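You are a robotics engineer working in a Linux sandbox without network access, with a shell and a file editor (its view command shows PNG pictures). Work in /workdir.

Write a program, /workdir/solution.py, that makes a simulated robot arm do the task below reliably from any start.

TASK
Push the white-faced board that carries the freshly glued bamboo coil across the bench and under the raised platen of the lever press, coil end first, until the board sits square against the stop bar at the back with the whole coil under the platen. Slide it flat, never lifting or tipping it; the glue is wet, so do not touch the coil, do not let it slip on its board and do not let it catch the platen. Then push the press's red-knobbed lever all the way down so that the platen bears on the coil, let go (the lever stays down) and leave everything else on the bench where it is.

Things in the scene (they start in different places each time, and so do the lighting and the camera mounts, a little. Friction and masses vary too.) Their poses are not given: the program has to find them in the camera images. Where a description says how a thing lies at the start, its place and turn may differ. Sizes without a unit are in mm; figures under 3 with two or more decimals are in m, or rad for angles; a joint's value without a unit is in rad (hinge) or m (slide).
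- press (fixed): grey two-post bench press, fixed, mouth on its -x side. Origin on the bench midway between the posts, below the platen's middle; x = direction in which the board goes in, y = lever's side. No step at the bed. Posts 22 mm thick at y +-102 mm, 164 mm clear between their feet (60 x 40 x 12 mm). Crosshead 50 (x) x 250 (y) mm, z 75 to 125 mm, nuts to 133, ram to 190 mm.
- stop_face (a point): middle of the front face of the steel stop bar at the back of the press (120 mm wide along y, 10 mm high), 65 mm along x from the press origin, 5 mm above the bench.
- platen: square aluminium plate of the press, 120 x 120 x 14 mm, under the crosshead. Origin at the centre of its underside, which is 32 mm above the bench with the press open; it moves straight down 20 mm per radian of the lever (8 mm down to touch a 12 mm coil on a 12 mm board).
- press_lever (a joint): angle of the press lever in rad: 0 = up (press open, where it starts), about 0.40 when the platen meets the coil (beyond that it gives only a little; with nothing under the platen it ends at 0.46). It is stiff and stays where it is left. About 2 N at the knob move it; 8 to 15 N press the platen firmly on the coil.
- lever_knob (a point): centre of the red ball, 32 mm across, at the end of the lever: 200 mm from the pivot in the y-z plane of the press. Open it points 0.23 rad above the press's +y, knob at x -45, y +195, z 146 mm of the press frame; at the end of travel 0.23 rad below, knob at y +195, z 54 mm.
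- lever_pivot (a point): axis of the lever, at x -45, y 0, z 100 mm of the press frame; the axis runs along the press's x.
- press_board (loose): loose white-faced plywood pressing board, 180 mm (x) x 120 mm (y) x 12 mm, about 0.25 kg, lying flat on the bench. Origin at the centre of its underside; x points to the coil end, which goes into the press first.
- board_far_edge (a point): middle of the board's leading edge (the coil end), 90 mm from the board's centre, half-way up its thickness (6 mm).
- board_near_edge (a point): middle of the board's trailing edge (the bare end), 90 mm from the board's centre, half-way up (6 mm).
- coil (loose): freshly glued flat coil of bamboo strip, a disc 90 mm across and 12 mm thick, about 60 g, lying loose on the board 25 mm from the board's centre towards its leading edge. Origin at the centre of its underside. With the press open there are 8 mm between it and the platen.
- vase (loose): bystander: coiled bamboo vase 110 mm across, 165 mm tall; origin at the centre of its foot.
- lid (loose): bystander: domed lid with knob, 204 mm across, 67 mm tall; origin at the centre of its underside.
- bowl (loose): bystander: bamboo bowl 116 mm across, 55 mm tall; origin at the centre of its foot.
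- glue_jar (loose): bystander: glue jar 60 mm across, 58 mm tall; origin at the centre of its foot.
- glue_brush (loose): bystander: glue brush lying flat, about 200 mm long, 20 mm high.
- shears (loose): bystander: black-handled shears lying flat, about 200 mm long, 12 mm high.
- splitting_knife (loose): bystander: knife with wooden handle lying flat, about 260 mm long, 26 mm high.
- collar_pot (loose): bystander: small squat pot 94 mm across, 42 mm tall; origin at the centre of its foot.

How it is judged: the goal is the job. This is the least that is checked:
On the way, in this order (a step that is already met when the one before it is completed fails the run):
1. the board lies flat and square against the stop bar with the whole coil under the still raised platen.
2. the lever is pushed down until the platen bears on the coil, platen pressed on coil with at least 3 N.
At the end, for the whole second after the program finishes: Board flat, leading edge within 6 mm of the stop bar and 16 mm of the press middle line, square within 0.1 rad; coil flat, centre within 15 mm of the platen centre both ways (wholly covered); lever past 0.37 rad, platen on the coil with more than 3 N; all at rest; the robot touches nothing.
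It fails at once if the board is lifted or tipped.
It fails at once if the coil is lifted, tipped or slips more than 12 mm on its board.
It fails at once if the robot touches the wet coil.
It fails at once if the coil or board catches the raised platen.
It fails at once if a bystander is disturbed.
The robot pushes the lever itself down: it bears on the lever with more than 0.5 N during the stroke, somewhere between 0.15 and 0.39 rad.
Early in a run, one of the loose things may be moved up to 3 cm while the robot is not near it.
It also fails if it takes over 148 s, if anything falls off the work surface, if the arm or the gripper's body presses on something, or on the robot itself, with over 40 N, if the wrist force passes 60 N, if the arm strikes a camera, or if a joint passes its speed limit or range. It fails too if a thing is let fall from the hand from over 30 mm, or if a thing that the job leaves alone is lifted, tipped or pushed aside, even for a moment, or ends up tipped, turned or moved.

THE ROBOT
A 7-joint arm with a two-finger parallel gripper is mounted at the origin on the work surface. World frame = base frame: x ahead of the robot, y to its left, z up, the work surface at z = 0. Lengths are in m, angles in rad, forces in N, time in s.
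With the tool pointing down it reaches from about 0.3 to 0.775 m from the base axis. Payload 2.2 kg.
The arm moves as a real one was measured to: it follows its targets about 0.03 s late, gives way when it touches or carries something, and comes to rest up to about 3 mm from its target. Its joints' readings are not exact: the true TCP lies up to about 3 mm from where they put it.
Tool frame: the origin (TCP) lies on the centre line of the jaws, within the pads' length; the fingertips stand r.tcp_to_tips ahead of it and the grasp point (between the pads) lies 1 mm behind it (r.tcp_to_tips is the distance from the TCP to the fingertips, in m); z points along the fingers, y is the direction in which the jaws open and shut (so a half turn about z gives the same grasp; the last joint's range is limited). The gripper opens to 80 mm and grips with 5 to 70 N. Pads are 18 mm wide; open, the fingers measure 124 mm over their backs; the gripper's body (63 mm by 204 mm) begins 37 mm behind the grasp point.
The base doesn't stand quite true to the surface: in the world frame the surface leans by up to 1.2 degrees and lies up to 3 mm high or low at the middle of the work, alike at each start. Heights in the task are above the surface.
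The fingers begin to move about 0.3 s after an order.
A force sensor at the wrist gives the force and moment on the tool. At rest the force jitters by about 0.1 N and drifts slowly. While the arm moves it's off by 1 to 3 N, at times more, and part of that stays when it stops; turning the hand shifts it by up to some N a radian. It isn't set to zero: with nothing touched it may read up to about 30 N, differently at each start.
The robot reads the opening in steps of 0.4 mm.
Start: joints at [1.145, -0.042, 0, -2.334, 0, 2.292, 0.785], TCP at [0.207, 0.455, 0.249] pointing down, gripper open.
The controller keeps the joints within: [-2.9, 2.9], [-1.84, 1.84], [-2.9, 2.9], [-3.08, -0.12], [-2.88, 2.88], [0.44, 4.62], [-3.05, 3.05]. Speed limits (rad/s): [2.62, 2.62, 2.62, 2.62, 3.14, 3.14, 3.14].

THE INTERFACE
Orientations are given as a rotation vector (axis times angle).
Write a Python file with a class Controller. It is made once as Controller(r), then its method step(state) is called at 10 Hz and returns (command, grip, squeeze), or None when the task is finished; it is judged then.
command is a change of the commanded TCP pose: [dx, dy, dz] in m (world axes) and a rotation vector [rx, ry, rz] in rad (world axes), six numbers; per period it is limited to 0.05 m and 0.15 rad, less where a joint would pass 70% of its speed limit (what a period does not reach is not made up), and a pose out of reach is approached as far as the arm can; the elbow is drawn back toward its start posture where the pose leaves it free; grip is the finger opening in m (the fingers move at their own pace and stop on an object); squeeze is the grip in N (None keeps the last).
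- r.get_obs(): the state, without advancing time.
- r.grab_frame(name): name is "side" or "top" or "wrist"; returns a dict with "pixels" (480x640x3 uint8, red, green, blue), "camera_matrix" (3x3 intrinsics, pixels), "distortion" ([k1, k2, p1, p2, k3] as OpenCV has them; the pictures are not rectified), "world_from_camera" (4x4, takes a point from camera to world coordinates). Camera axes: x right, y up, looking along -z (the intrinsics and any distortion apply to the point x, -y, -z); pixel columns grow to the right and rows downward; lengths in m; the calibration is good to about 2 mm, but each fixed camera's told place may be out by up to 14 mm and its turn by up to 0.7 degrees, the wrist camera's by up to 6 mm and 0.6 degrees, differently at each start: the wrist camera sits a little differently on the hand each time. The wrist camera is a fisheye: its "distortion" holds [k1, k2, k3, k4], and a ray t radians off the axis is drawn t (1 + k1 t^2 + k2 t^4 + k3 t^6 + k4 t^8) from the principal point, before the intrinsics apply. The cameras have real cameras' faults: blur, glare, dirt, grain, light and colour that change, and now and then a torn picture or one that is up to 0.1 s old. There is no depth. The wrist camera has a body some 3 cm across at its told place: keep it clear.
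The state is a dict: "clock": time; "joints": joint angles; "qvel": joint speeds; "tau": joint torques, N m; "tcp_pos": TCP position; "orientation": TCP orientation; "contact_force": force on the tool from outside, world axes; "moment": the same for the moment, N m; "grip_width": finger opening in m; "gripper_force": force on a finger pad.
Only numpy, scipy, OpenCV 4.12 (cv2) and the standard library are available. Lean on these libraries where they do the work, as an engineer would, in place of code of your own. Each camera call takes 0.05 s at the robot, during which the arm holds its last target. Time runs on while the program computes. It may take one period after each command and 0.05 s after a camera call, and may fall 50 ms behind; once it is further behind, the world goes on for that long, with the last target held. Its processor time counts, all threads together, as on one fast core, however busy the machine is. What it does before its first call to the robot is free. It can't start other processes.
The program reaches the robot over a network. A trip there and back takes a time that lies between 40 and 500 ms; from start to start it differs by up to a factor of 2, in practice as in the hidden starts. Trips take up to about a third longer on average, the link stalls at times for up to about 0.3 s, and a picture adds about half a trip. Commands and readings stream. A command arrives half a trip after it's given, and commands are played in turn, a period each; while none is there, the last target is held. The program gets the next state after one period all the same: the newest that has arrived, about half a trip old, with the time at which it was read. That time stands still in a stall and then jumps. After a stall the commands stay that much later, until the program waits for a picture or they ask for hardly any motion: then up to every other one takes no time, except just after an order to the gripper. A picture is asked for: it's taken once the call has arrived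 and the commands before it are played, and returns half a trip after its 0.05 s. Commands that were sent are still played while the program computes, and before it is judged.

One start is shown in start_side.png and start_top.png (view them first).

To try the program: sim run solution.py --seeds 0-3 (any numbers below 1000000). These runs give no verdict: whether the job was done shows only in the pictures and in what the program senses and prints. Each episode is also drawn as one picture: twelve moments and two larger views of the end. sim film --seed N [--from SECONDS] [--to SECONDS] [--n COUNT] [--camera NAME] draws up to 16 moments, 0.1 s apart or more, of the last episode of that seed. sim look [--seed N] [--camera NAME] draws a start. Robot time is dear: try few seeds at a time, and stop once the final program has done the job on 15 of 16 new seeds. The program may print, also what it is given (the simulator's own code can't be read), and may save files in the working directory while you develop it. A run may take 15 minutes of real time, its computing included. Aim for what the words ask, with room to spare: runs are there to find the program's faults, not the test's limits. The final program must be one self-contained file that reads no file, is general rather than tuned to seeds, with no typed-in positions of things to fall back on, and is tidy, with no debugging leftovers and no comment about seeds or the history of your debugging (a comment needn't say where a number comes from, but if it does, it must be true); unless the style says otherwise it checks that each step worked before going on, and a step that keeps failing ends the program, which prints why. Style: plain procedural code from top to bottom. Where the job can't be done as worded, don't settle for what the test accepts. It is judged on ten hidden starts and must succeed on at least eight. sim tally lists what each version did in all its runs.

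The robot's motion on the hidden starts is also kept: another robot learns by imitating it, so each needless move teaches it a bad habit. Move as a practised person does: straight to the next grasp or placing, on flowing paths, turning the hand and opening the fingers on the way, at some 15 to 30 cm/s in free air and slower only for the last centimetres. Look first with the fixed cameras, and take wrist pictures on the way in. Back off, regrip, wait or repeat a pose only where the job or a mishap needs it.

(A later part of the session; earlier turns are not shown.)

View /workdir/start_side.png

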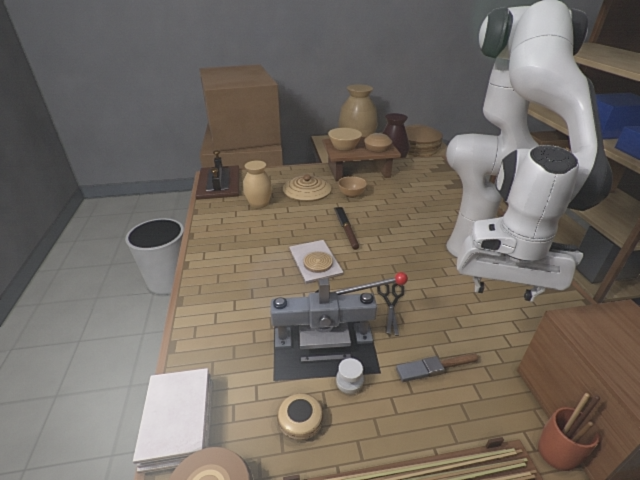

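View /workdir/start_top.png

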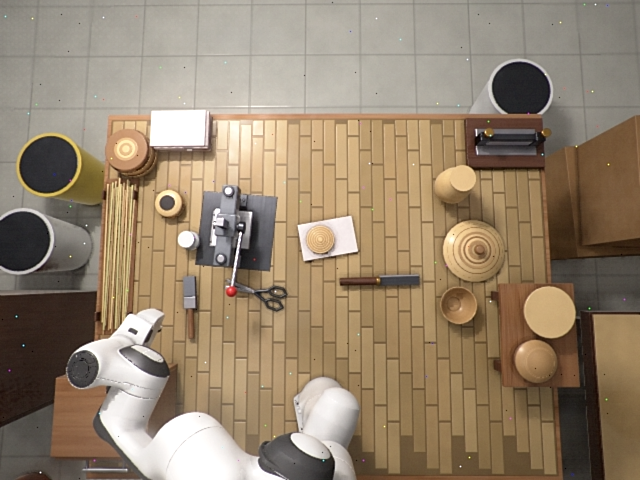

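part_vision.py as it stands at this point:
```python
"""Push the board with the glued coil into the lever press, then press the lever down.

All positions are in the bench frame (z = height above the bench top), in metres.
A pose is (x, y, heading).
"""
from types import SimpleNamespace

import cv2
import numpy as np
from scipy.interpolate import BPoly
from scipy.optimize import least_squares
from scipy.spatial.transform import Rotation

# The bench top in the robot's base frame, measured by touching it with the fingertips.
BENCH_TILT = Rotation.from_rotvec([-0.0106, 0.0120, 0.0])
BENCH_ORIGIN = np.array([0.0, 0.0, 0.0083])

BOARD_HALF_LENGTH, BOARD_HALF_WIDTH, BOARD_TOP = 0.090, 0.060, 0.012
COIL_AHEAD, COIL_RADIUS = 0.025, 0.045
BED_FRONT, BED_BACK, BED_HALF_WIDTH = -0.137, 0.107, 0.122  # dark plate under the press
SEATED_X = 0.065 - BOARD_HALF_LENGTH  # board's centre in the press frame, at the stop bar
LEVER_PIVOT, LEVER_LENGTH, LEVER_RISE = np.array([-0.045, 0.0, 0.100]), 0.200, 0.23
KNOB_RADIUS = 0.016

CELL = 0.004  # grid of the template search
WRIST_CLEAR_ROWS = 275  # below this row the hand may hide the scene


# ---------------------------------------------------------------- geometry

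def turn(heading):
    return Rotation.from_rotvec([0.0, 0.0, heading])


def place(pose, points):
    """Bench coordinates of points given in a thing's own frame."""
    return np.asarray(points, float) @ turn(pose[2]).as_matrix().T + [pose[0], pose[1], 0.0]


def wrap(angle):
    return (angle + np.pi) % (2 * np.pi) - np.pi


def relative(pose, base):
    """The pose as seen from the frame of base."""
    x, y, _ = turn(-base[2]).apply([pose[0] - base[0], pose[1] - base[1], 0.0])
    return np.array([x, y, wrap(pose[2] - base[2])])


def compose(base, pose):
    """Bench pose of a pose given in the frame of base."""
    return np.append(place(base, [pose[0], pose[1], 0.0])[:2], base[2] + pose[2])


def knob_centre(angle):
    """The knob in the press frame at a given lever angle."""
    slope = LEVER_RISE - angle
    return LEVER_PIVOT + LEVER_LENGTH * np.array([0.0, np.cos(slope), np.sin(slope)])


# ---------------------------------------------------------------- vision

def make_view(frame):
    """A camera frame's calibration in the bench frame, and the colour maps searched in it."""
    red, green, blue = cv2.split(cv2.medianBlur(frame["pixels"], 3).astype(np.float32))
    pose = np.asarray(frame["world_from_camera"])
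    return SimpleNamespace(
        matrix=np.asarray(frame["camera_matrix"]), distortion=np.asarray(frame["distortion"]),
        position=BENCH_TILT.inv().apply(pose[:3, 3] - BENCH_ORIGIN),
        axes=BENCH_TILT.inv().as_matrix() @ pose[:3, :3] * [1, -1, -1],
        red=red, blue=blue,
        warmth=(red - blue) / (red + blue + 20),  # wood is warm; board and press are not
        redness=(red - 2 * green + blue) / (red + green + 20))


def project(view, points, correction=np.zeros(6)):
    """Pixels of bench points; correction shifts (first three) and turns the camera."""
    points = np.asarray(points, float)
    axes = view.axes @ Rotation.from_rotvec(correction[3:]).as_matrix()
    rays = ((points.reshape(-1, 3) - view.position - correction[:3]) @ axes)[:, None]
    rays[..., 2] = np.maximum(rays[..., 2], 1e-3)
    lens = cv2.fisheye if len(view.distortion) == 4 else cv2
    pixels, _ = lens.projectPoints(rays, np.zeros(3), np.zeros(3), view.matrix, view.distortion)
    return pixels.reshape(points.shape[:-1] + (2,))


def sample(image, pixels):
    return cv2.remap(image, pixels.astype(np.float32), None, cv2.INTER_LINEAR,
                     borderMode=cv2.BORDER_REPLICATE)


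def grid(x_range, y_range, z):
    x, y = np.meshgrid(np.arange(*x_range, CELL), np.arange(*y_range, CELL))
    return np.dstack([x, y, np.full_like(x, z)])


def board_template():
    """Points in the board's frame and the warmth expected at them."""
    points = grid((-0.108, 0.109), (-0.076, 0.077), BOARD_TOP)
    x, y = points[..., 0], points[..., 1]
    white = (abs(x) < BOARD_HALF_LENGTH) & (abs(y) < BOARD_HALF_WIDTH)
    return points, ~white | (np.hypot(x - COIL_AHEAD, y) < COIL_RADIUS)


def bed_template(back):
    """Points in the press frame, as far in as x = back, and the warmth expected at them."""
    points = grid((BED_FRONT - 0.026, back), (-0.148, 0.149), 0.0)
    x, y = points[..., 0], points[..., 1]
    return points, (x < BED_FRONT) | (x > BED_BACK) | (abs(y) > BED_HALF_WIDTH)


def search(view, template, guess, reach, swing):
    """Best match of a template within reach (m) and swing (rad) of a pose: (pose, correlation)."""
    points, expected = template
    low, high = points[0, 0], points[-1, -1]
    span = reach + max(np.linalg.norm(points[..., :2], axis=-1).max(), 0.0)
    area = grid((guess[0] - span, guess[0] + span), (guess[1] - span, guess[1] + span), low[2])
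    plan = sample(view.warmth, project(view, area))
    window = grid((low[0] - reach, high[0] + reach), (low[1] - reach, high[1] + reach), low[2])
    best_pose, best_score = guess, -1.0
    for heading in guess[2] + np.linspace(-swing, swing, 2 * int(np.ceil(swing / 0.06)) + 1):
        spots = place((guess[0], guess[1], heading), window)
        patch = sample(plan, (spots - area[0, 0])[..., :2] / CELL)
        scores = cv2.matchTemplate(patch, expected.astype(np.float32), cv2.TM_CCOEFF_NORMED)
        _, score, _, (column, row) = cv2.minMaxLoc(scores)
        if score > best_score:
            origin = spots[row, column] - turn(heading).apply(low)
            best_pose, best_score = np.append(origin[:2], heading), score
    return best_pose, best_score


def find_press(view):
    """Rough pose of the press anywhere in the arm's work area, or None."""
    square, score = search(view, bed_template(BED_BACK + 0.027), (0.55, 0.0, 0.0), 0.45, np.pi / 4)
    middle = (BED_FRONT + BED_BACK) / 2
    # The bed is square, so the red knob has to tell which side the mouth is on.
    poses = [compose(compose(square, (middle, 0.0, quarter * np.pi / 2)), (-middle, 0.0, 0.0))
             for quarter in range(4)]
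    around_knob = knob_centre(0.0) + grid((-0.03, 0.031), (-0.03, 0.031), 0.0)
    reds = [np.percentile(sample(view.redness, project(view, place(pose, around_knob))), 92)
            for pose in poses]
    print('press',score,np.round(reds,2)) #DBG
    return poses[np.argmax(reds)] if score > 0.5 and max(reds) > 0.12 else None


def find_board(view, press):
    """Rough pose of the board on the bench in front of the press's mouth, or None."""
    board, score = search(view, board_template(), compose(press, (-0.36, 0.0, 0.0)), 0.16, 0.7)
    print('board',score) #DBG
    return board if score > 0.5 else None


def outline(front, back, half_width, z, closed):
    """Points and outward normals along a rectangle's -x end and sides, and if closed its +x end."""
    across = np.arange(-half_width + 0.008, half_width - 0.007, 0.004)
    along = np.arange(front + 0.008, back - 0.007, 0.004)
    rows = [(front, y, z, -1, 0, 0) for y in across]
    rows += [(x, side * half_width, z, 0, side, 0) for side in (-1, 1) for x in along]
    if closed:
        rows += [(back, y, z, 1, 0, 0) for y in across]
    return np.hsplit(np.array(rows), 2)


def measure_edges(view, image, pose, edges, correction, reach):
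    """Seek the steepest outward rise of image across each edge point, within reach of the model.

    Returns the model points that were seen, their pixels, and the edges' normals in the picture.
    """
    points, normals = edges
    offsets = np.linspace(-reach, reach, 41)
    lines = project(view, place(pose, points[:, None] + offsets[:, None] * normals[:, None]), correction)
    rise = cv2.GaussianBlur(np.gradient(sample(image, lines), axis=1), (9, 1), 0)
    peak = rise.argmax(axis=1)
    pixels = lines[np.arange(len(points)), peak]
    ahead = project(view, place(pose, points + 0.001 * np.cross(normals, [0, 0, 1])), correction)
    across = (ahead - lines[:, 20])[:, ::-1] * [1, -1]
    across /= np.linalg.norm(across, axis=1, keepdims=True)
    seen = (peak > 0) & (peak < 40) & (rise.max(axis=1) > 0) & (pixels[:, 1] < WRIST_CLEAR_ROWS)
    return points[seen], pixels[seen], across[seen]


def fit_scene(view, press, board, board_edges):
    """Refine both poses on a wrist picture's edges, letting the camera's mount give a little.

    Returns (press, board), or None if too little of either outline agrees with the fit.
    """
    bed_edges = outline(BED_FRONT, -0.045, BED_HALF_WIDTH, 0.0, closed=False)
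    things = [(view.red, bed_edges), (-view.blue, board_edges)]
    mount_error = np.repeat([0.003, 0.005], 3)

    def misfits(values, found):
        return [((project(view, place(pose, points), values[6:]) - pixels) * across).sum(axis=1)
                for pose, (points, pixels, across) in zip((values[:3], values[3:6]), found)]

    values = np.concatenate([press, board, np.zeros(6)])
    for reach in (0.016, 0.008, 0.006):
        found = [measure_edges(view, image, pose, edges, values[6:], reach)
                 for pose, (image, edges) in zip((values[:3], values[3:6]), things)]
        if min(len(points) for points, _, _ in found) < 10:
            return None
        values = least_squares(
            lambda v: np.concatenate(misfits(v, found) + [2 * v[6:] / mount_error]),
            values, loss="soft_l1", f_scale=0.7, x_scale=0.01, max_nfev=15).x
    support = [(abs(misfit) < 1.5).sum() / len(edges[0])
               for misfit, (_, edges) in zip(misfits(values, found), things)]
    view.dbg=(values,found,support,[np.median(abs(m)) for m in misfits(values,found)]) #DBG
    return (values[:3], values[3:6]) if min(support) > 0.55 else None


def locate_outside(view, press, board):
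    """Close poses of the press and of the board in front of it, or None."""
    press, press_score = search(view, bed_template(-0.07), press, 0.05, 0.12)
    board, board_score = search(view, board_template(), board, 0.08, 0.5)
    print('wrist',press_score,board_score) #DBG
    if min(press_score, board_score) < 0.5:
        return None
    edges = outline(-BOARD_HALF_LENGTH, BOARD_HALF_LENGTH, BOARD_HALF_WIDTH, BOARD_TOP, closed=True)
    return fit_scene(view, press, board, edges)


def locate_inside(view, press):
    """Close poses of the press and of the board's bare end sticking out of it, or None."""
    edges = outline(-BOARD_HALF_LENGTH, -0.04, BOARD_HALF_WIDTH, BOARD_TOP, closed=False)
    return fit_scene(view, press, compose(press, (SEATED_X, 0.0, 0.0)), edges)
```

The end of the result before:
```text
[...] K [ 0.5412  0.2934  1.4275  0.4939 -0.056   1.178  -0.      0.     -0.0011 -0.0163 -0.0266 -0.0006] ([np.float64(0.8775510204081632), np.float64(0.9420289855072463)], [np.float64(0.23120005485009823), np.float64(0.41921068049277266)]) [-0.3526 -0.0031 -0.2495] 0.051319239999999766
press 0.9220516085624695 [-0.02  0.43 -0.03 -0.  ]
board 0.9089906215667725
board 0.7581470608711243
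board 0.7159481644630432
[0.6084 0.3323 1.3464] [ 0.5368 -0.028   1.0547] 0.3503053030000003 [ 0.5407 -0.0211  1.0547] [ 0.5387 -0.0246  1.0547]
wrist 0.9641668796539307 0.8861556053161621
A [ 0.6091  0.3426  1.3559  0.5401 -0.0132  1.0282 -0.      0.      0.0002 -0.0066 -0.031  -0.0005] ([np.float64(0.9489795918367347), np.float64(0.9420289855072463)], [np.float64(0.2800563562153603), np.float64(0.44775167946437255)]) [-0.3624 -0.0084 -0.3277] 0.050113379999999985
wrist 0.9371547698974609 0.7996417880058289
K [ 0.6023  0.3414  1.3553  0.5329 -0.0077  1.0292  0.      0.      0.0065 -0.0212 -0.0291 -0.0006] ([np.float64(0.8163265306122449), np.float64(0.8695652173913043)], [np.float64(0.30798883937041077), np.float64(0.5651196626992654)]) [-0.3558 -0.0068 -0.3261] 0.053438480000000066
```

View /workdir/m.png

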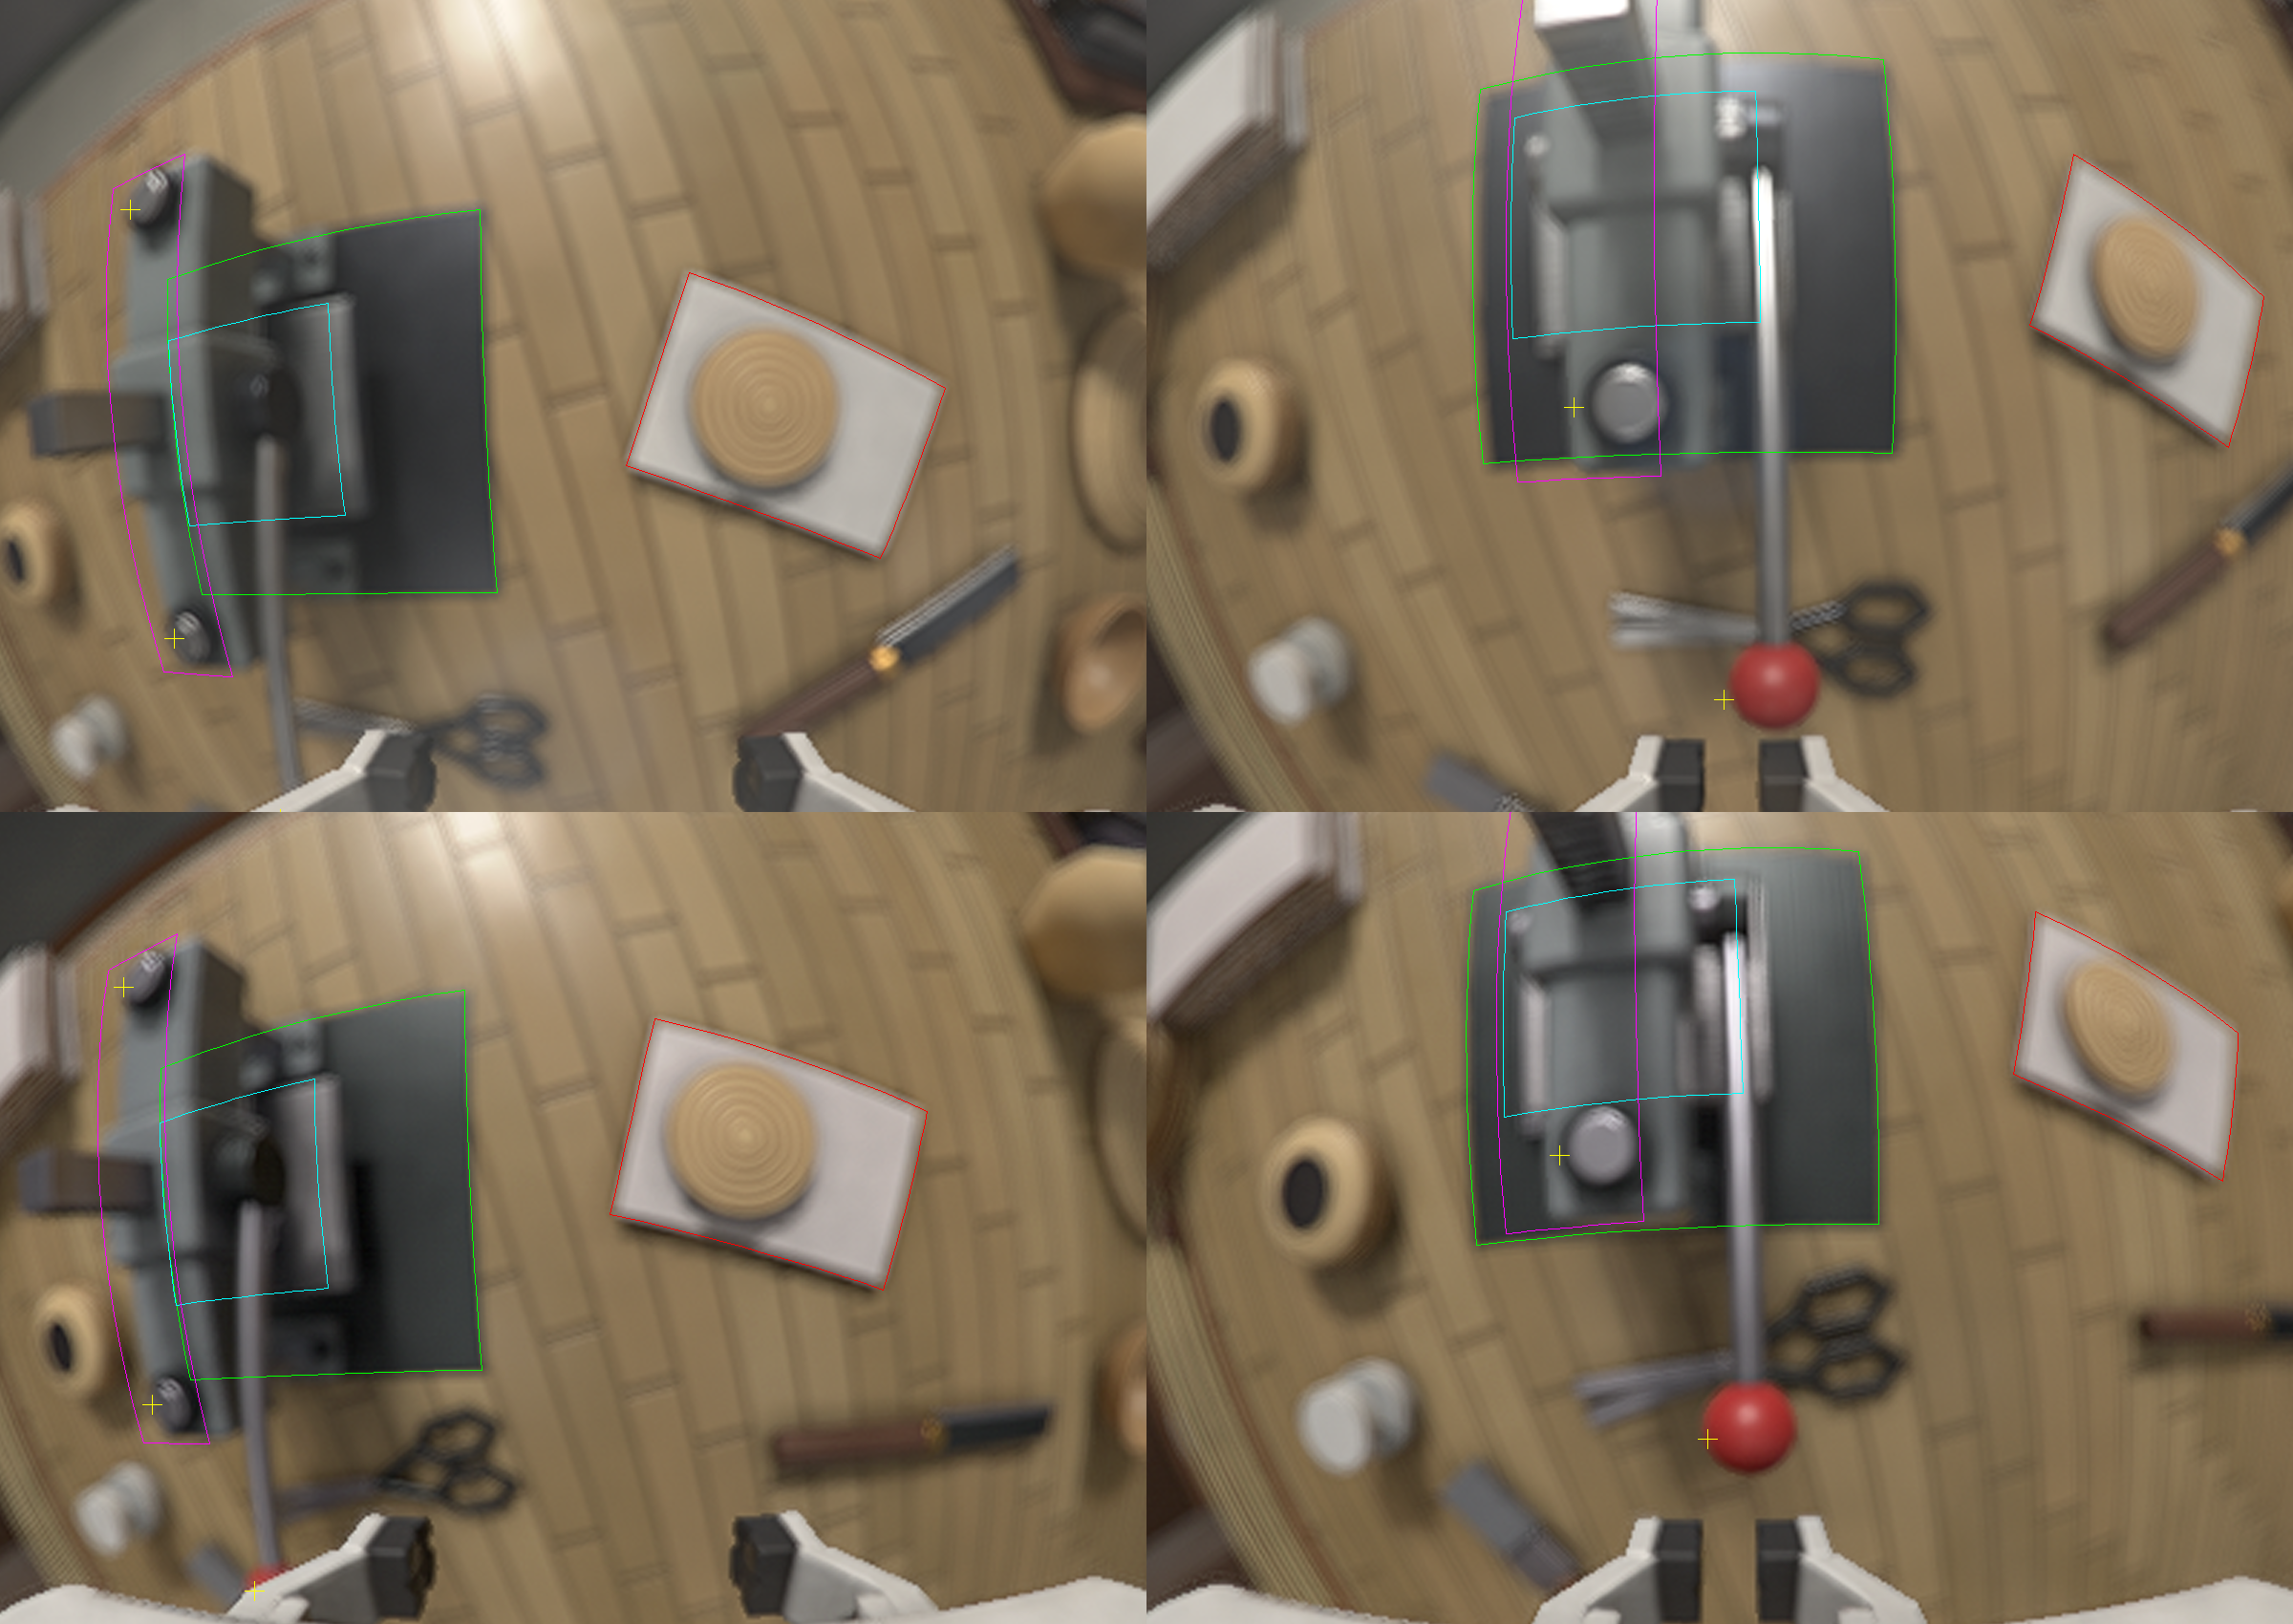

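```bash
cd /workdir; cat > v4.py <<'E'
from part_vision import *
import part_vision as pv
import glob,pickle,time
np.set_printoptions(precision=4,suppress=True,linewidth=150)
pv.WRIST_CLEAR_ROWS=999
R=[]
for f in sorted(glob.glob('data/[sp]_*.pk')):
    D=pickle.load(open(f,'rb')); v=make_view(D['top']); P=find_press(v); B=find_board(v,P)
    def rect(pose,img,x0,x1,h,z):
        q=np.array([*pose,(x1-x0),2*h]); q[:3]=compose(pose,((x0+x1)/2,0,0))
        for reach in(.012,.008,.008):
            e=outline(-q[3]/2,q[3]/2,q[4]/2,z,True); pts,pix,ac=measure_edges(v,img,q[:3],e,np.zeros(6),reach); u=pts/[q[3],q[4],1]
            q=least_squares(lambda a:((project(v,place(a,u*[a[3],a[4],1]))-pix)*ac).sum(1),q,loss='cauchy',f_scale=.4,x_scale=.01).x
        return q
    m=rect(P,v.red,-.137,.107,.122,0); b=rect(B,-v.blue,-.09,.09,.06,.012)
    g=grid((-.08,.02),(.15,.25),.146); w=sample(v.redness,project(v,place(m,g))); w=w>w.max()/2
    R.append([*m[3:],*b[3:],*g[w].mean(0)[:2]])
print(np.array(R),np.median(R,0))
D=pickle.load(open(sorted(glob.glob('data/p_*'))[1],'rb')); D2=pickle.load(open(sorted(glob.glob('data/p_*'))[2],'rb'))
cv2.imwrite('m.png',np.hstack([D['L2']['pixels'],D2['L2']['pixels']])[...,::-1])
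for k in 'ALK': print(D['st'+k]['clock'],D['st'+k]['qvel'],D['st'+k]['tcp_pos'],D[k]['world_from_camera'][:3,3])
E
python3 v4.py | grep -v -e ^press -e ^board
```

View /workdir/m.png

```text
[[ 0.252   0.2497  0.1813  0.1214 -0.0407  0.196 ]
 [ 0.2474  0.2455  0.1778  0.1188 -0.04    0.191 ]
 [ 0.2498  0.2488  0.1807  0.1207 -0.0388  0.1936]
 [ 0.2479  0.2483  0.18    0.1206 -0.04    0.192 ]
 [ 0.252   0.2497  0.1813  0.1214 -0.0407  0.196 ]
 [ 0.2498  0.2488  0.1807  0.1207 -0.0388  0.1936]
 [ 0.2481  0.2502  0.1808  0.1196 -0.042   0.1936]
 [ 0.2508  0.2486  0.1799  0.1202 -0.0398  0.1922]
 [ 0.2479  0.2483  0.18    0.1206 -0.04    0.192 ]
 [ 0.2474  0.2455  0.1778  0.1188 -0.04    0.191 ]
 [ 0.2496  0.2503  0.1805  0.1202 -0.0391  0.1947]
 [ 0.2497  0.2481  0.1803  0.1199 -0.0409  0.1947]] [ 0.2496  0.2487  0.1804  0.1204 -0.04    0.1936]
5.8667 [ 0.0005  0.0011 -0.0003  0.0011  0.0003 -0.0009  0.0017] [0.462  0.0601 0.2304] [0.5253 0.041  0.3142]
10.3333 [ 0.0006 -0.0003  0.0033 -0.0005 -0.003  -0.0011 -0.0001] [ 0.4701 -0.2065  0.0498] [ 0.4359 -0.2635  0.1337]
30.225 [ 0.0017  0.0009 -0.0008 -0.0014  0.0001 -0.0015 -0.0002] [0.4147 0.2356 0.2097] [0.4782 0.2161 0.2935]
```

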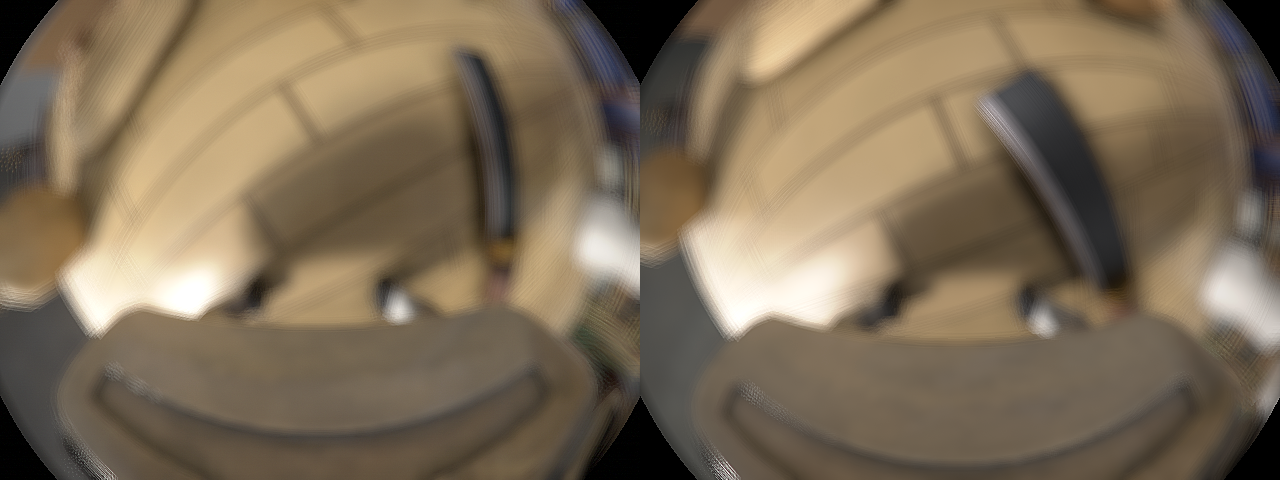

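```bash
cd /workdir; sed -i 's/^BED_FRONT, BED_BACK, BED_HALF_WIDTH = .*/BED_FRONT, BED_BACK, BED_HALF_WIDTH = -0.130, 0.120, 0.124  # dark plate under the press/' part_vision.py
sed -i 's/rise = cv2.GaussianBlur(np.gradient(sample(image, lines), axis=1), (9, 1), 0)/rise = cv2.GaussianBlur(np.gradient(sample(image, lines), axis=1), (0, 1), 0.0018 * 20 \/ reach)/' part_vision.py
python3 v3.py | grep -e ^A -e ^K
cat > part_motion.py <<'E'


# ---------------------------------------------------------------- motion
# A waypoint is (x, y, z of the fingertips, heading of the hand's camera side), fingers pointing down.

PERIOD = 0.1
FREE_SPEED, PUSH_SPEED, LEVER_SPEED, TOUCH_SPEED, CREEP_SPEED = 0.28, 0.11, 0.10, 0.04, 0.006
ACCELERATION = 0.5
TURN_RADIUS = 0.2  # path length that one radian of hand turn counts as
PUSH_OPENING, LEVER_OPENING = 0.070, 0.006
FINGER_HALF_WIDTH = 0.009
PUSH_HEIGHT, LANDING_GAP = 0.0045, 0.013
STEERING_POINT = 0.05  # this far ahead of its centre, a steered board does not slide sideways
STOP_FORCE, LEVER_FORCE, JAM_FORCE = 4.0, 6.0, 20.0
HAND_DOWN = Rotation.from_rotvec([np.pi, 0.0, 0.0])


class JobFailed(Exception):
    """A step did not work and cannot be put right."""


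def read_waypoint(arm):
    """Where the newest reading puts the hand."""
    hand = BENCH_TILT.inv() * Rotation.from_rotvec(arm.state["orientation"])
    tcp = BENCH_TILT.inv().apply(arm.state["tcp_pos"] - BENCH_ORIGIN)
    side = hand.apply([1.0, 0.0, 0.0])
    return np.append(tcp + hand.apply([0.0, 0.0, arm.r.tcp_to_tips]), np.arctan2(side[1], side[0]))


def read_force(arm):
    return BENCH_TILT.inv().apply(arm.state["contact_force"])


def command(arm, waypoint):
    """The change of the commanded pose that takes the hand to a waypoint."""
    tcp = BENCH_TILT.apply(waypoint[:3] + [0.0, 0.0, arm.r.tcp_to_tips]) + BENCH_ORIGIN
    hand = BENCH_TILT * turn(waypoint[3]) * HAND_DOWN
    change = np.append(tcp - arm.tcp, (hand * arm.hand.inv()).as_rotvec())
    arm.tcp, arm.hand, arm.waypoint = tcp, hand, waypoint
    return change, arm.opening, 20.0


def waypoint_at(pose, x, y, z, heading):
    """A waypoint given in a thing's own frame."""
    return np.append(place(pose, [x, y, z]), pose[2] + heading)


def bezier(controls):
    return BPoly(np.array(controls)[:, None], [0, 1])


def curve(*controls):
    """A smooth path from the first control waypoint to the last, drawn toward those between."""
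    controls = np.array(controls)
    controls[:, 3] = np.unwrap(controls[:, 3])
    return bezier(controls)(np.linspace(0, 1, 200))


def follow(arm, legs, end_speed=0.0):
    """Run through (path, top speed) legs in one motion; returns False if the hand is blocked."""
    path = np.vstack([leg for leg, _ in legs])
    path[:, 3] = np.unwrap(path[:, 3])
    steps = np.linalg.norm(np.diff(path, axis=0) * [1, 1, 1, TURN_RADIUS], axis=1)
    distance = np.append(0.0, np.cumsum(steps))
    limit = np.concatenate([np.broadcast_to(speed, len(leg)) for leg, speed in legs])
    limit[0], limit[-1] = 0.0, end_speed
    # The fastest speed at each point from which every other point's limit can be kept.
    speed = np.sqrt((limit ** 2 + 2 * ACCELERATION * abs(distance[:, None] - distance)).min(axis=1))
    times = np.append(0.0, np.cumsum(2 * steps / np.maximum(speed[1:] + speed[:-1], 1e-6)))
    unloaded = read_force(arm)
    for time in np.linspace(0, times[-1], int(np.ceil(times[-1] / PERIOD)) + 1)[1:]:
        if np.linalg.norm(read_force(arm) - unloaded) > JAM_FORCE:
            return False
        yield command(arm, np.array([np.interp(time, times, column) for column in path.T]))
    return True


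def travel(arm, *controls):
    """Move through free air along a curve from where the hand is."""
    if not (yield from follow(arm, [(curve(arm.waypoint, *controls), FREE_SPEED)])):
        raise JobFailed("the hand met something in what should be free air")


def creep(arm, direction, unloaded, force, max_distance):
    """Advance slowly until something resists with the given force; returns whether it did."""
    for _ in range(int(max_distance / (CREEP_SPEED * PERIOD))):
        if (unloaded - read_force(arm)) @ direction > force:
            return True
        yield command(arm, arm.waypoint + np.append(direction, 0.0) * CREEP_SPEED * PERIOD)
    return False


def look_from_wrist(arm, locate, what):
    """Take wrist pictures until locate makes sense of one."""
    for _ in range(4):
        yield command(arm, arm.waypoint)  # a picture may be a period old
        found = locate(make_view(arm.r.grab_frame("wrist")))
        if found is not None:
            return found
    raise JobFailed(f"the wrist camera cannot make out {what}")


# ---------------------------------------------------------------- the job

def survey(r):
    """Rough poses of the press and the board from the fixed cameras."""
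    press = board = None
    for camera in ("top", "side", "top", "side", "top"):
        view = make_view(r.grab_frame(camera))
        if press is None:
            press = find_press(view)
        if press is not None:
            board = find_board(view, press)
        if board is not None:
            return press, board
    raise JobFailed("the fixed cameras cannot find the " + ("press" if press is None else "board"))


def behind(board, gap, height=PUSH_HEIGHT):
    """The waypoint with both fingers a gap behind the bare end, the camera away from the press."""
    return waypoint_at(board, -BOARD_HALF_LENGTH - FINGER_HALF_WIDTH - gap, 0.0, height, np.pi)


def plan_slide(press, board, end_x):
    """Board poses from its place to end_x on the press's middle line, steered like a barrow."""
    x, y, heading = compose(relative(board, press), (STEERING_POINT, 0.0, 0.0))
    start, end = np.array([x, y]), np.array([end_x - 0.03 + STEERING_POINT, 0.0])
    third = (end[0] - x) / 3
    track = bezier([start, start + third * np.array([np.cos(heading), np.sin(heading)]),
                    end - [third, 0.0], end])
    shares = np.linspace(0, 1, 80)
    poses = [compose((*point, np.arctan2(slope[1], slope[0])), (-STEERING_POINT, 0.0, 0.0))
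             for point, slope in zip(track(shares), track(shares, 1))]
    poses += list(np.linspace(poses[-1], (end_x, 0.0, 0.0), 20)[1:])
    return [compose(press, pose) for pose in poses]


def push_board(arm, press, approach, slide):
    """Come down behind the board, push it through the poses of slide, and on to the stop bar."""
    landing = behind(slide[0], LANDING_GAP)
    descent = curve(arm.waypoint, *approach, behind(slide[0], LANDING_GAP, 0.06), landing)
    push = np.array([behind(board, 0.0) for board in slide])
    moved = np.linalg.norm(push[:, :2] - push[0, :2], axis=1)
    legs = [(descent, np.interp(descent[:, 2], [0.01, 0.06], [TOUCH_SPEED, FREE_SPEED])),
            (curve(landing, push[0]), TOUCH_SPEED),
            (push, np.interp(moved, [0.008, 0.03], [TOUCH_SPEED, PUSH_SPEED]))]
    if not (yield from follow(arm, legs, CREEP_SPEED)):
        raise JobFailed("the board was blocked on its way into the press")
    inward = turn(press[2]).apply([1.0, 0.0, 0.0])
    return (yield from creep(arm, inward, read_force(arm), STOP_FORCE, 0.024))


def over_knob(press, angle, clearance):
    """The waypoint with the fingertips above the knob, the hand's long side clear of the crosshead."""
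    x, y, z = knob_centre(angle)
    return waypoint_at(press, x, y, z + KNOB_RADIUS + clearance, -np.pi / 2)


def push_lever(arm, press):
    """Take the knob down its arc until the platen resists; returns the lever's angle, or None."""
    unloaded = read_force(arm)
    arc = np.array([over_knob(press, angle, 0.0) for angle in np.linspace(0.0, 0.39, 60)])
    legs = [(curve(arm.waypoint, over_knob(press, 0.0, 0.015), arc[0]), LEVER_SPEED),
            (arc, np.interp(np.arange(60), [2, 10], [TOUCH_SPEED, LEVER_SPEED]))]
    if not (yield from follow(arm, legs, CREEP_SPEED)):
        return None
    if not (yield from creep(arm, np.array([0.0, 0.0, -1.0]), unloaded, LEVER_FORCE, 0.016)):
        return None
    knob_height = read_waypoint(arm)[2] - KNOB_RADIUS
    return LEVER_RISE - np.arcsin((knob_height - LEVER_PIVOT[2]) / LEVER_LENGTH)


def job(arm):
    # Look with the fixed cameras, then closely from above the board with the press in view too.
    press, board = survey(arm.r)
    lookout = waypoint_at((board[0], board[1], press[2]), 0.0, 0.066, 0.14, -np.pi / 2)
    yield from travel(arm, np.append(lookout[:2], [arm.waypoint[2], lookout[3]]), lookout)
    press, board = yield from look_from_wrist(
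        arm, lambda view: locate_outside(view, press, board), "the board and the press")
    print('A',press,board,relative(board,press)) #DBG

    # Push the board home, then check it from above the knob.
    approach = [behind(board, LANDING_GAP, lookout[2])]
    slide = plan_slide(press, board, SEATED_X - 0.007)
    felt = yield from push_board(arm, press, approach, slide)
    print('felt',felt,relative(read_waypoint(arm)[[0,1,3]],press)) #DBG
    backed_off = behind(compose(press, (SEATED_X, 0.0, 0.0)), 0.05)
    yield from travel(arm, backed_off, backed_off + [0, 0, 0.1, 0], backed_off + [0, 0, 0.22, 0],
                      waypoint_at(press, -0.15, 0.15, 0.22, -np.pi / 2), over_knob(press, 0.0, 0.035))
    press, board = yield from look_from_wrist(
        arm, lambda view: locate_inside(view, press), "the board in the press")
    print('K',press,relative(board,press)) #DBG

    # Press the lever down and let go.
    angle = yield from push_lever(arm, press)
    print('lever',angle) #DBG
    yield from travel(arm, arm.waypoint + [0.0, 0.0, 0.06, 0.0])


class Controller:
    def __init__(self, r):
        state = r.get_obs()
        self.arm = SimpleNamespace(r=r, state=state, opening=PUSH_OPENING, tcp=np.array(state["tcp_pos"]),
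                                   hand=Rotation.from_rotvec(state["orientation"]))
        self.arm.waypoint = read_waypoint(self.arm)
        self.steps = job(self.arm)

    def step(self, state):
        self.arm.state = state
        try:
            return next(self.steps, None)
        except JobFailed as reason:
            print(f"Stopped: {reason}.")
            return None
E
python3 - <<'E'
s=open('part_motion.py').read()
s=s.replace('''def follow(arm, legs, end_speed=0.0):''','''def follow(arm, legs, end_speed=0.0):''')
s=s.replace('''        yield command(arm, np.array([np.interp(time, times, column) for column in path.T]))''','''        yield command(arm, np.array([np.interp(time, times, column) for column in path.T]))''')
s=s.replace("    backed_off = behind(","    arm.opening = LEVER_OPENING\n    backed_off = behind(")
open('part_motion.py','w').write(s)
E
cat > part_debug.py <<'E'

import pickle,time as _t
np.set_printoptions(precision=4,suppress=True,linewidth=150)
class _R:
    def __init__(s,r): s.r=r; s.frames=[]; s.tcp_to_tips=r.tcp_to_tips; s.get_obs=r.get_obs
    def grab_frame(s,n):
        f=s.r.grab_frame(n); s.frames.append((n,f)); return f
_C=Controller
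class Controller(_C):
    def __init__(s,r): s.rr=_R(r); super().__init__(s.rr); s.log=[]
    def step(s,st):
        c=super().step(st); s.log.append((st,s.arm.waypoint.copy(),read_waypoint(s.arm),len(s.rr.frames)))
        if c is None:
            name=f'r_{_t.time():.3f}'; print(name)
            pickle.dump((s.log,s.rr.frames),open(f'/workdir/data/{name}.pk','wb'))
        return c
E
cat part_vision.py part_motion.py part_debug.py > dev.py
cat > clear.py <<'E'
from dev import *
press=np.zeros(3)
st=behind((SEATED_X,0,0),0); bo=behind((SEATED_X,0,0),.05)
P=curve(st,bo,bo+[0,0,.1,0],bo+[0,0,.22,0],waypoint_at(press,-.15,.15,.22,-np.pi/2),over_knob(press,0,.035))
def g(a,b,c): return np.stack(np.meshgrid(*[np.linspace(*q,9) for q in(a,b,c)]),-1).reshape(-1,3)
obs=np.vstack([g((-.025,.025),(-.125,.125),(.075,.133)),g((-.012,.012),(-.012,.012),(.1,.19)),g((-.06,-.03),(-.015,.015),(.085,.115)),np.linspace(LEVER_PIVOT,knob_centre(0),20)+[-.005,0,.005],g((-.016,.016),(-.016,.016),(-.016,.016))+knob_centre(0),g((-.06,.06),(-.06,.06),(.03,.046))])
hand=np.vstack([g((-.032,.032),(-.102,.102),(.045,.12)),g((-.009,.009),(-.055,.055),(0,.045)),g((.05,.082),(-.015,.015),(.075,.107))])
from scipy.spatial import cKDTree
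T=cKDTree(obs)
for w in P[::10]: print(w,T.query(place(w[[0,1,3]],hand)+[0,0,w[2]])[0].min().round(3))
E
python3 clear.py
```

```text
A [ 0.6151  0.1688  1.3027  0.5201 -0.1361  0.9868 -0.      0.      0.0023 -0.0029 -0.0257 -0.0005] ([np.float64(0.9368421052631579), np.float64(0.9855072463768116)], [np.float64(0.24290794762215054), np.float64(0.7553649290434069)]) [-0.3191  0.0109 -0.3159] 0.057343501000000074
K [ 0.6104  0.1698  1.3038  0.5117 -0.1269  0.9897 -0.      0.     -0.0012 -0.0153 -0.0269 -0.0006] ([np.float64(0.7894736842105263), np.float64(0.9855072463768116)], [np.float64(0.1810963526083353), np.float64(0.36065573956784336)]) [-0.3122  0.0169 -0.3141] 0.06164950299999994
A [ 0.6233  0.227   1.305   0.5508 -0.082   1.076  -0.      0.      0.0021 -0.0013 -0.0243 -0.0005] ([np.float64(0.8315789473684211), np.float64(1.0)], [np.float64(0.1822141482563413), np.float64(0.34781485147814684)]) [-0.3172 -0.0112 -0.229 ] 0.053942929999999834
K [ 0.6169  0.2266  1.318   0.5439 -0.0757  1.0921  0.      0.     -0.0004 -0.013  -0.009  -0.0006] ([np.float64(0.7157894736842105), np.float64(0.9420289855072463)], [np.float64(0.17070411878382163), np.float64(0.36759179800591724)]) [-0.311  -0.0049 -0.2259] 0.060479643999999944
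A [ 0.5476  0.2895  1.4223  0.5028 -0.0628  1.1799 -0.      0.     -0.0012 -0.0023 -0.0338 -0.0005] ([np.float64(1.0), np.float64(0.9637681159420289)], [np.float64(0.13711204967563528), np.float64(0.36239056183684404)]) [-0.3551 -0.0079 -0.2424] 0.05490366099999999
K [ 0.5403  0.2847  1.4308  0.4935 -0.0579  1.189  -0.      0.     -0.0028 -0.0191 -0.0194 -0.0006] ([np.float64(0.8315789473684211), np.float64(0.9782608695652174)], [np.float64(0.1377559736280816), np.float64(0.36495575841671757)]) [-0.3457 -0.0014 -0.2418] 0.060435903999999985
A [ 0.6095  0.3377  1.3501  0.5412 -0.0132  1.0208 -0.      0.      0.0037 -0.0058 -0.0378 -0.0005] ([np.float64(0.9578947368421052), np.float64(0.9202898550724637)], [np.float64(0.17101530181439692), np.float64(0.5091600727650571)]) [-0.3573 -0.0101 -0.3293] 0.05587151199999996
K [ 0.6056  0.3338  1.3501  0.5359 -0.0087  1.0327  0.      0.      0.009  -0.0112 -0.0356 -0.0005] ([np.float64(0.7684210526315789), np.float64(0.8260869565217391)], [np.float64(0.22832827951284757), np.float64(0.47219197447837347)]) [-0.3494 -0.0069 -0.3174] 0.05847735300000023
[-0.124   0.      0.0045  3.1416] 0.032
[-0.1354  0.      0.0069  3.1416] 0.043
[-0.1445  0.0001  0.0138  3.1423] 0.053
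[-0.1519  0.0003  0.0243  3.1452] 0.06
[-0.1575  0.001   0.038   3.1524] 0.066
[-0.1617  0.0024  0.054   3.1666] 0.07
[-0.1647  0.0048  0.0716  3.1908] 0.072
[-0.1664  0.0085  0.0902  3.228 ] 0.075
[-0.1669  0.0138  0.109   3.2808] 0.08
[-0.1663  0.0209  0.1275  3.3513] 0.087
[-0.1645  0.03    0.145   3.4411] 0.085
[-0.1614  0.0414  0.1611  3.5506] 0.085
[-0.1569  0.0549  0.1752  3.6791] 0.072
[-0.1508  0.0705  0.1869  3.8244] 0.065
[-0.1429  0.088   0.1961  3.9827] 0.069
[-0.133   0.107   0.2025  4.1481] 0.077
[-0.1208  0.1269  0.2061  4.3126] 0.074
[-0.106   0.1468  0.2069  4.4658] 0.056
[-0.0882  0.1658  0.2052  4.5946] 0.044
[-0.0671  0.1827  0.2014  4.6831] 0.04
```

```bash
cd /workdir; cp part_vision.py pv_bak.py; for g in 1.6 2.2 3; do sed "s/red=red, blue=blue,/red=red**$g, blue=blue**$g,/" pv_bak.py > part_vision.py; echo $g; python3 v3.py | grep -e ^A -e ^K | sed 's/(\[np.*\])//'; done
```

```text
1.6
A [ 0.6122  0.163   1.3087  0.5197 -0.1422  0.9968  0.      0.      0.0014 -0.0014 -0.0075 -0.0005]  [-0.3187  0.0103 -0.3119] 0.055288581000000114
K [ 0.6126  0.1664  1.305   0.5164 -0.1332  1.0058  0.      0.     -0.0017 -0.0033 -0.0201 -0.0005]  [-0.3144  0.0142 -0.2992] 0.05559198199999993
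A [ 0.6189  0.2221  1.3099  0.5505 -0.0881  1.0881 -0.      0.      0.0036 -0.0022 -0.0055 -0.0005]  [-0.3173 -0.014  -0.2218] 0.05591598100000006
K [ 0.6183  0.2252  1.3164  0.5463 -0.0782  1.0944 -0.      0.     -0.0001 -0.006  -0.0084 -0.0005]  [-0.3118 -0.0066 -0.222 ] 0.06341963399999995
A [ 0.5455  0.2831  1.4288  0.5047 -0.0703  1.1992  0.      0.     -0.     -0.001  -0.0128 -0.0006]  [-0.3556 -0.0097 -0.2295] 0.05154462999999998
K [ 0.5402  0.283   1.4354  0.4948 -0.06    1.1938 -0.      0.     -0.0045 -0.0161 -0.0132 -0.0006]  [-0.346  -0.0013 -0.2416] 0.059665872999999925
A [ 0.6081  0.3288  1.3571  0.5451 -0.0248  1.0441  0.      0.      0.0051  0.0001 -0.0091 -0.0006]  [-0.3589 -0.0134 -0.313 ] 0.05047430900000016
K [ 0.5935  0.3302  1.359   0.5273 -0.0201  1.0513  0.      0.      0.0109 -0.0439 -0.0132 -0.0006]  [-0.3563 -0.0088 -0.3077] 0.052767629999999954
2.2
A [ 0.6087  0.1578  1.3135  0.5195 -0.1474  1.0098 -0.     -0.      0.0002 -0.0006  0.0075  0.0006]  [-0.3178  0.0086 -0.3037] 0.05138826899999982
K [ 0.6097  0.1621  1.3125  0.5198 -0.1408  1.0098 -0.     -0.     -0.0056  0.0014 -0.0014 -0.0004]  [-0.3158  0.0096 -0.3026] 0.05249203999999996
A [ 0.614   0.2162  1.3176  0.5514 -0.0951  1.105  -0.     -0.      0.0054 -0.0008  0.0144  0.0006]  [-0.3171 -0.0173 -0.2126] 0.04820071799999992
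K [ 0.6231  0.2212  1.3057  0.5557 -0.0864  1.0937  0.      0.      0.0015  0.0104 -0.0066 -0.0006]  [-0.3145 -0.0155 -0.212 ] 0.05321742099999982
A [ 0.5414  0.2752  1.4388  0.5058 -0.0775  1.2045 -0.     -0.     -0.0007 -0.0004  0.0089  0.0006]  [-0.3544 -0.0111 -0.2344] 0.05418234099999997
K [ 0.5438  0.2781  1.4383  0.5055 -0.0748  1.1987 -0.      0.     -0.0015 -0.     -0.0032 -0.0005]  [-0.3548 -0.0087 -0.2397] 0.05573087099999996
A [ 0.6045  0.3226  1.3547  0.5447 -0.0302  1.0486 -0.     -0.      0.0034 -0.0004  0.0073  0.0006]  [-0.3574 -0.0172 -0.3061] 0.05253911000000011
K [ 0.6045  0.3228  1.3495  0.5425 -0.0293  1.054   0.     -0.      0.0007 -0.0042  0.0035  0.0005]  [-0.3571 -0.0167 -0.2955] 0.05734430200000018
3
A [ 0.6068  0.154   1.3192  0.5192 -0.151   1.0162  0.     -0.      0.0006  0.0003  0.0173  0.0006]  [-0.3173  0.009  -0.3031] 0.05092132999999999
K [ 0.6052  0.1563  1.3239  0.5201 -0.1481  1.0246 -0.     -0.     -0.0069 -0.0033  0.0202  0.0006]  [-0.316   0.0081 -0.2992] 0.05625547199999992
A [ 0.611   0.211   1.3298  0.5517 -0.1004  1.1086  0.     -0.      0.0061  0.0007  0.0285  0.0006]  [-0.3166 -0.0168 -0.2211] 0.05109920999999984
K [ 0.6136  0.213   1.315   0.5558 -0.096   1.1253 -0.     -0.      0.0011 -0.0014  0.0253  0.0006]  [-0.3136 -0.0222 -0.1897] 0.054896110999999914
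A [ 0.5379  0.2705  1.4448  0.5064 -0.0818  1.2097 -0.     -0.     -0.     -0.0001  0.0202  0.0006]  [-0.3535 -0.013  -0.2351] 0.05524433200000001
K [ 0.5373  0.2739  1.448   0.5049 -0.0802  1.2103  0.     -0.     -0.0014 -0.008   0.0099  0.0006]  [-0.3554 -0.0112 -0.2377] 0.05402172999999988
A [ 0.6006  0.3104  1.3648  0.5439 -0.0405  1.0602 -0.     -0.     -0.0008 -0.0006  0.0394  0.0006]  [-0.3551 -0.0162 -0.3046] 0.052774560000000026
K [ 0.5929  0.3127  1.3847  0.545  -0.0444  1.0753  0.     -0.      0.0001 -0.0197  0.0428  0.0006]  [-0.3598 -0.019  -0.3095] 0.07193668800000008
```

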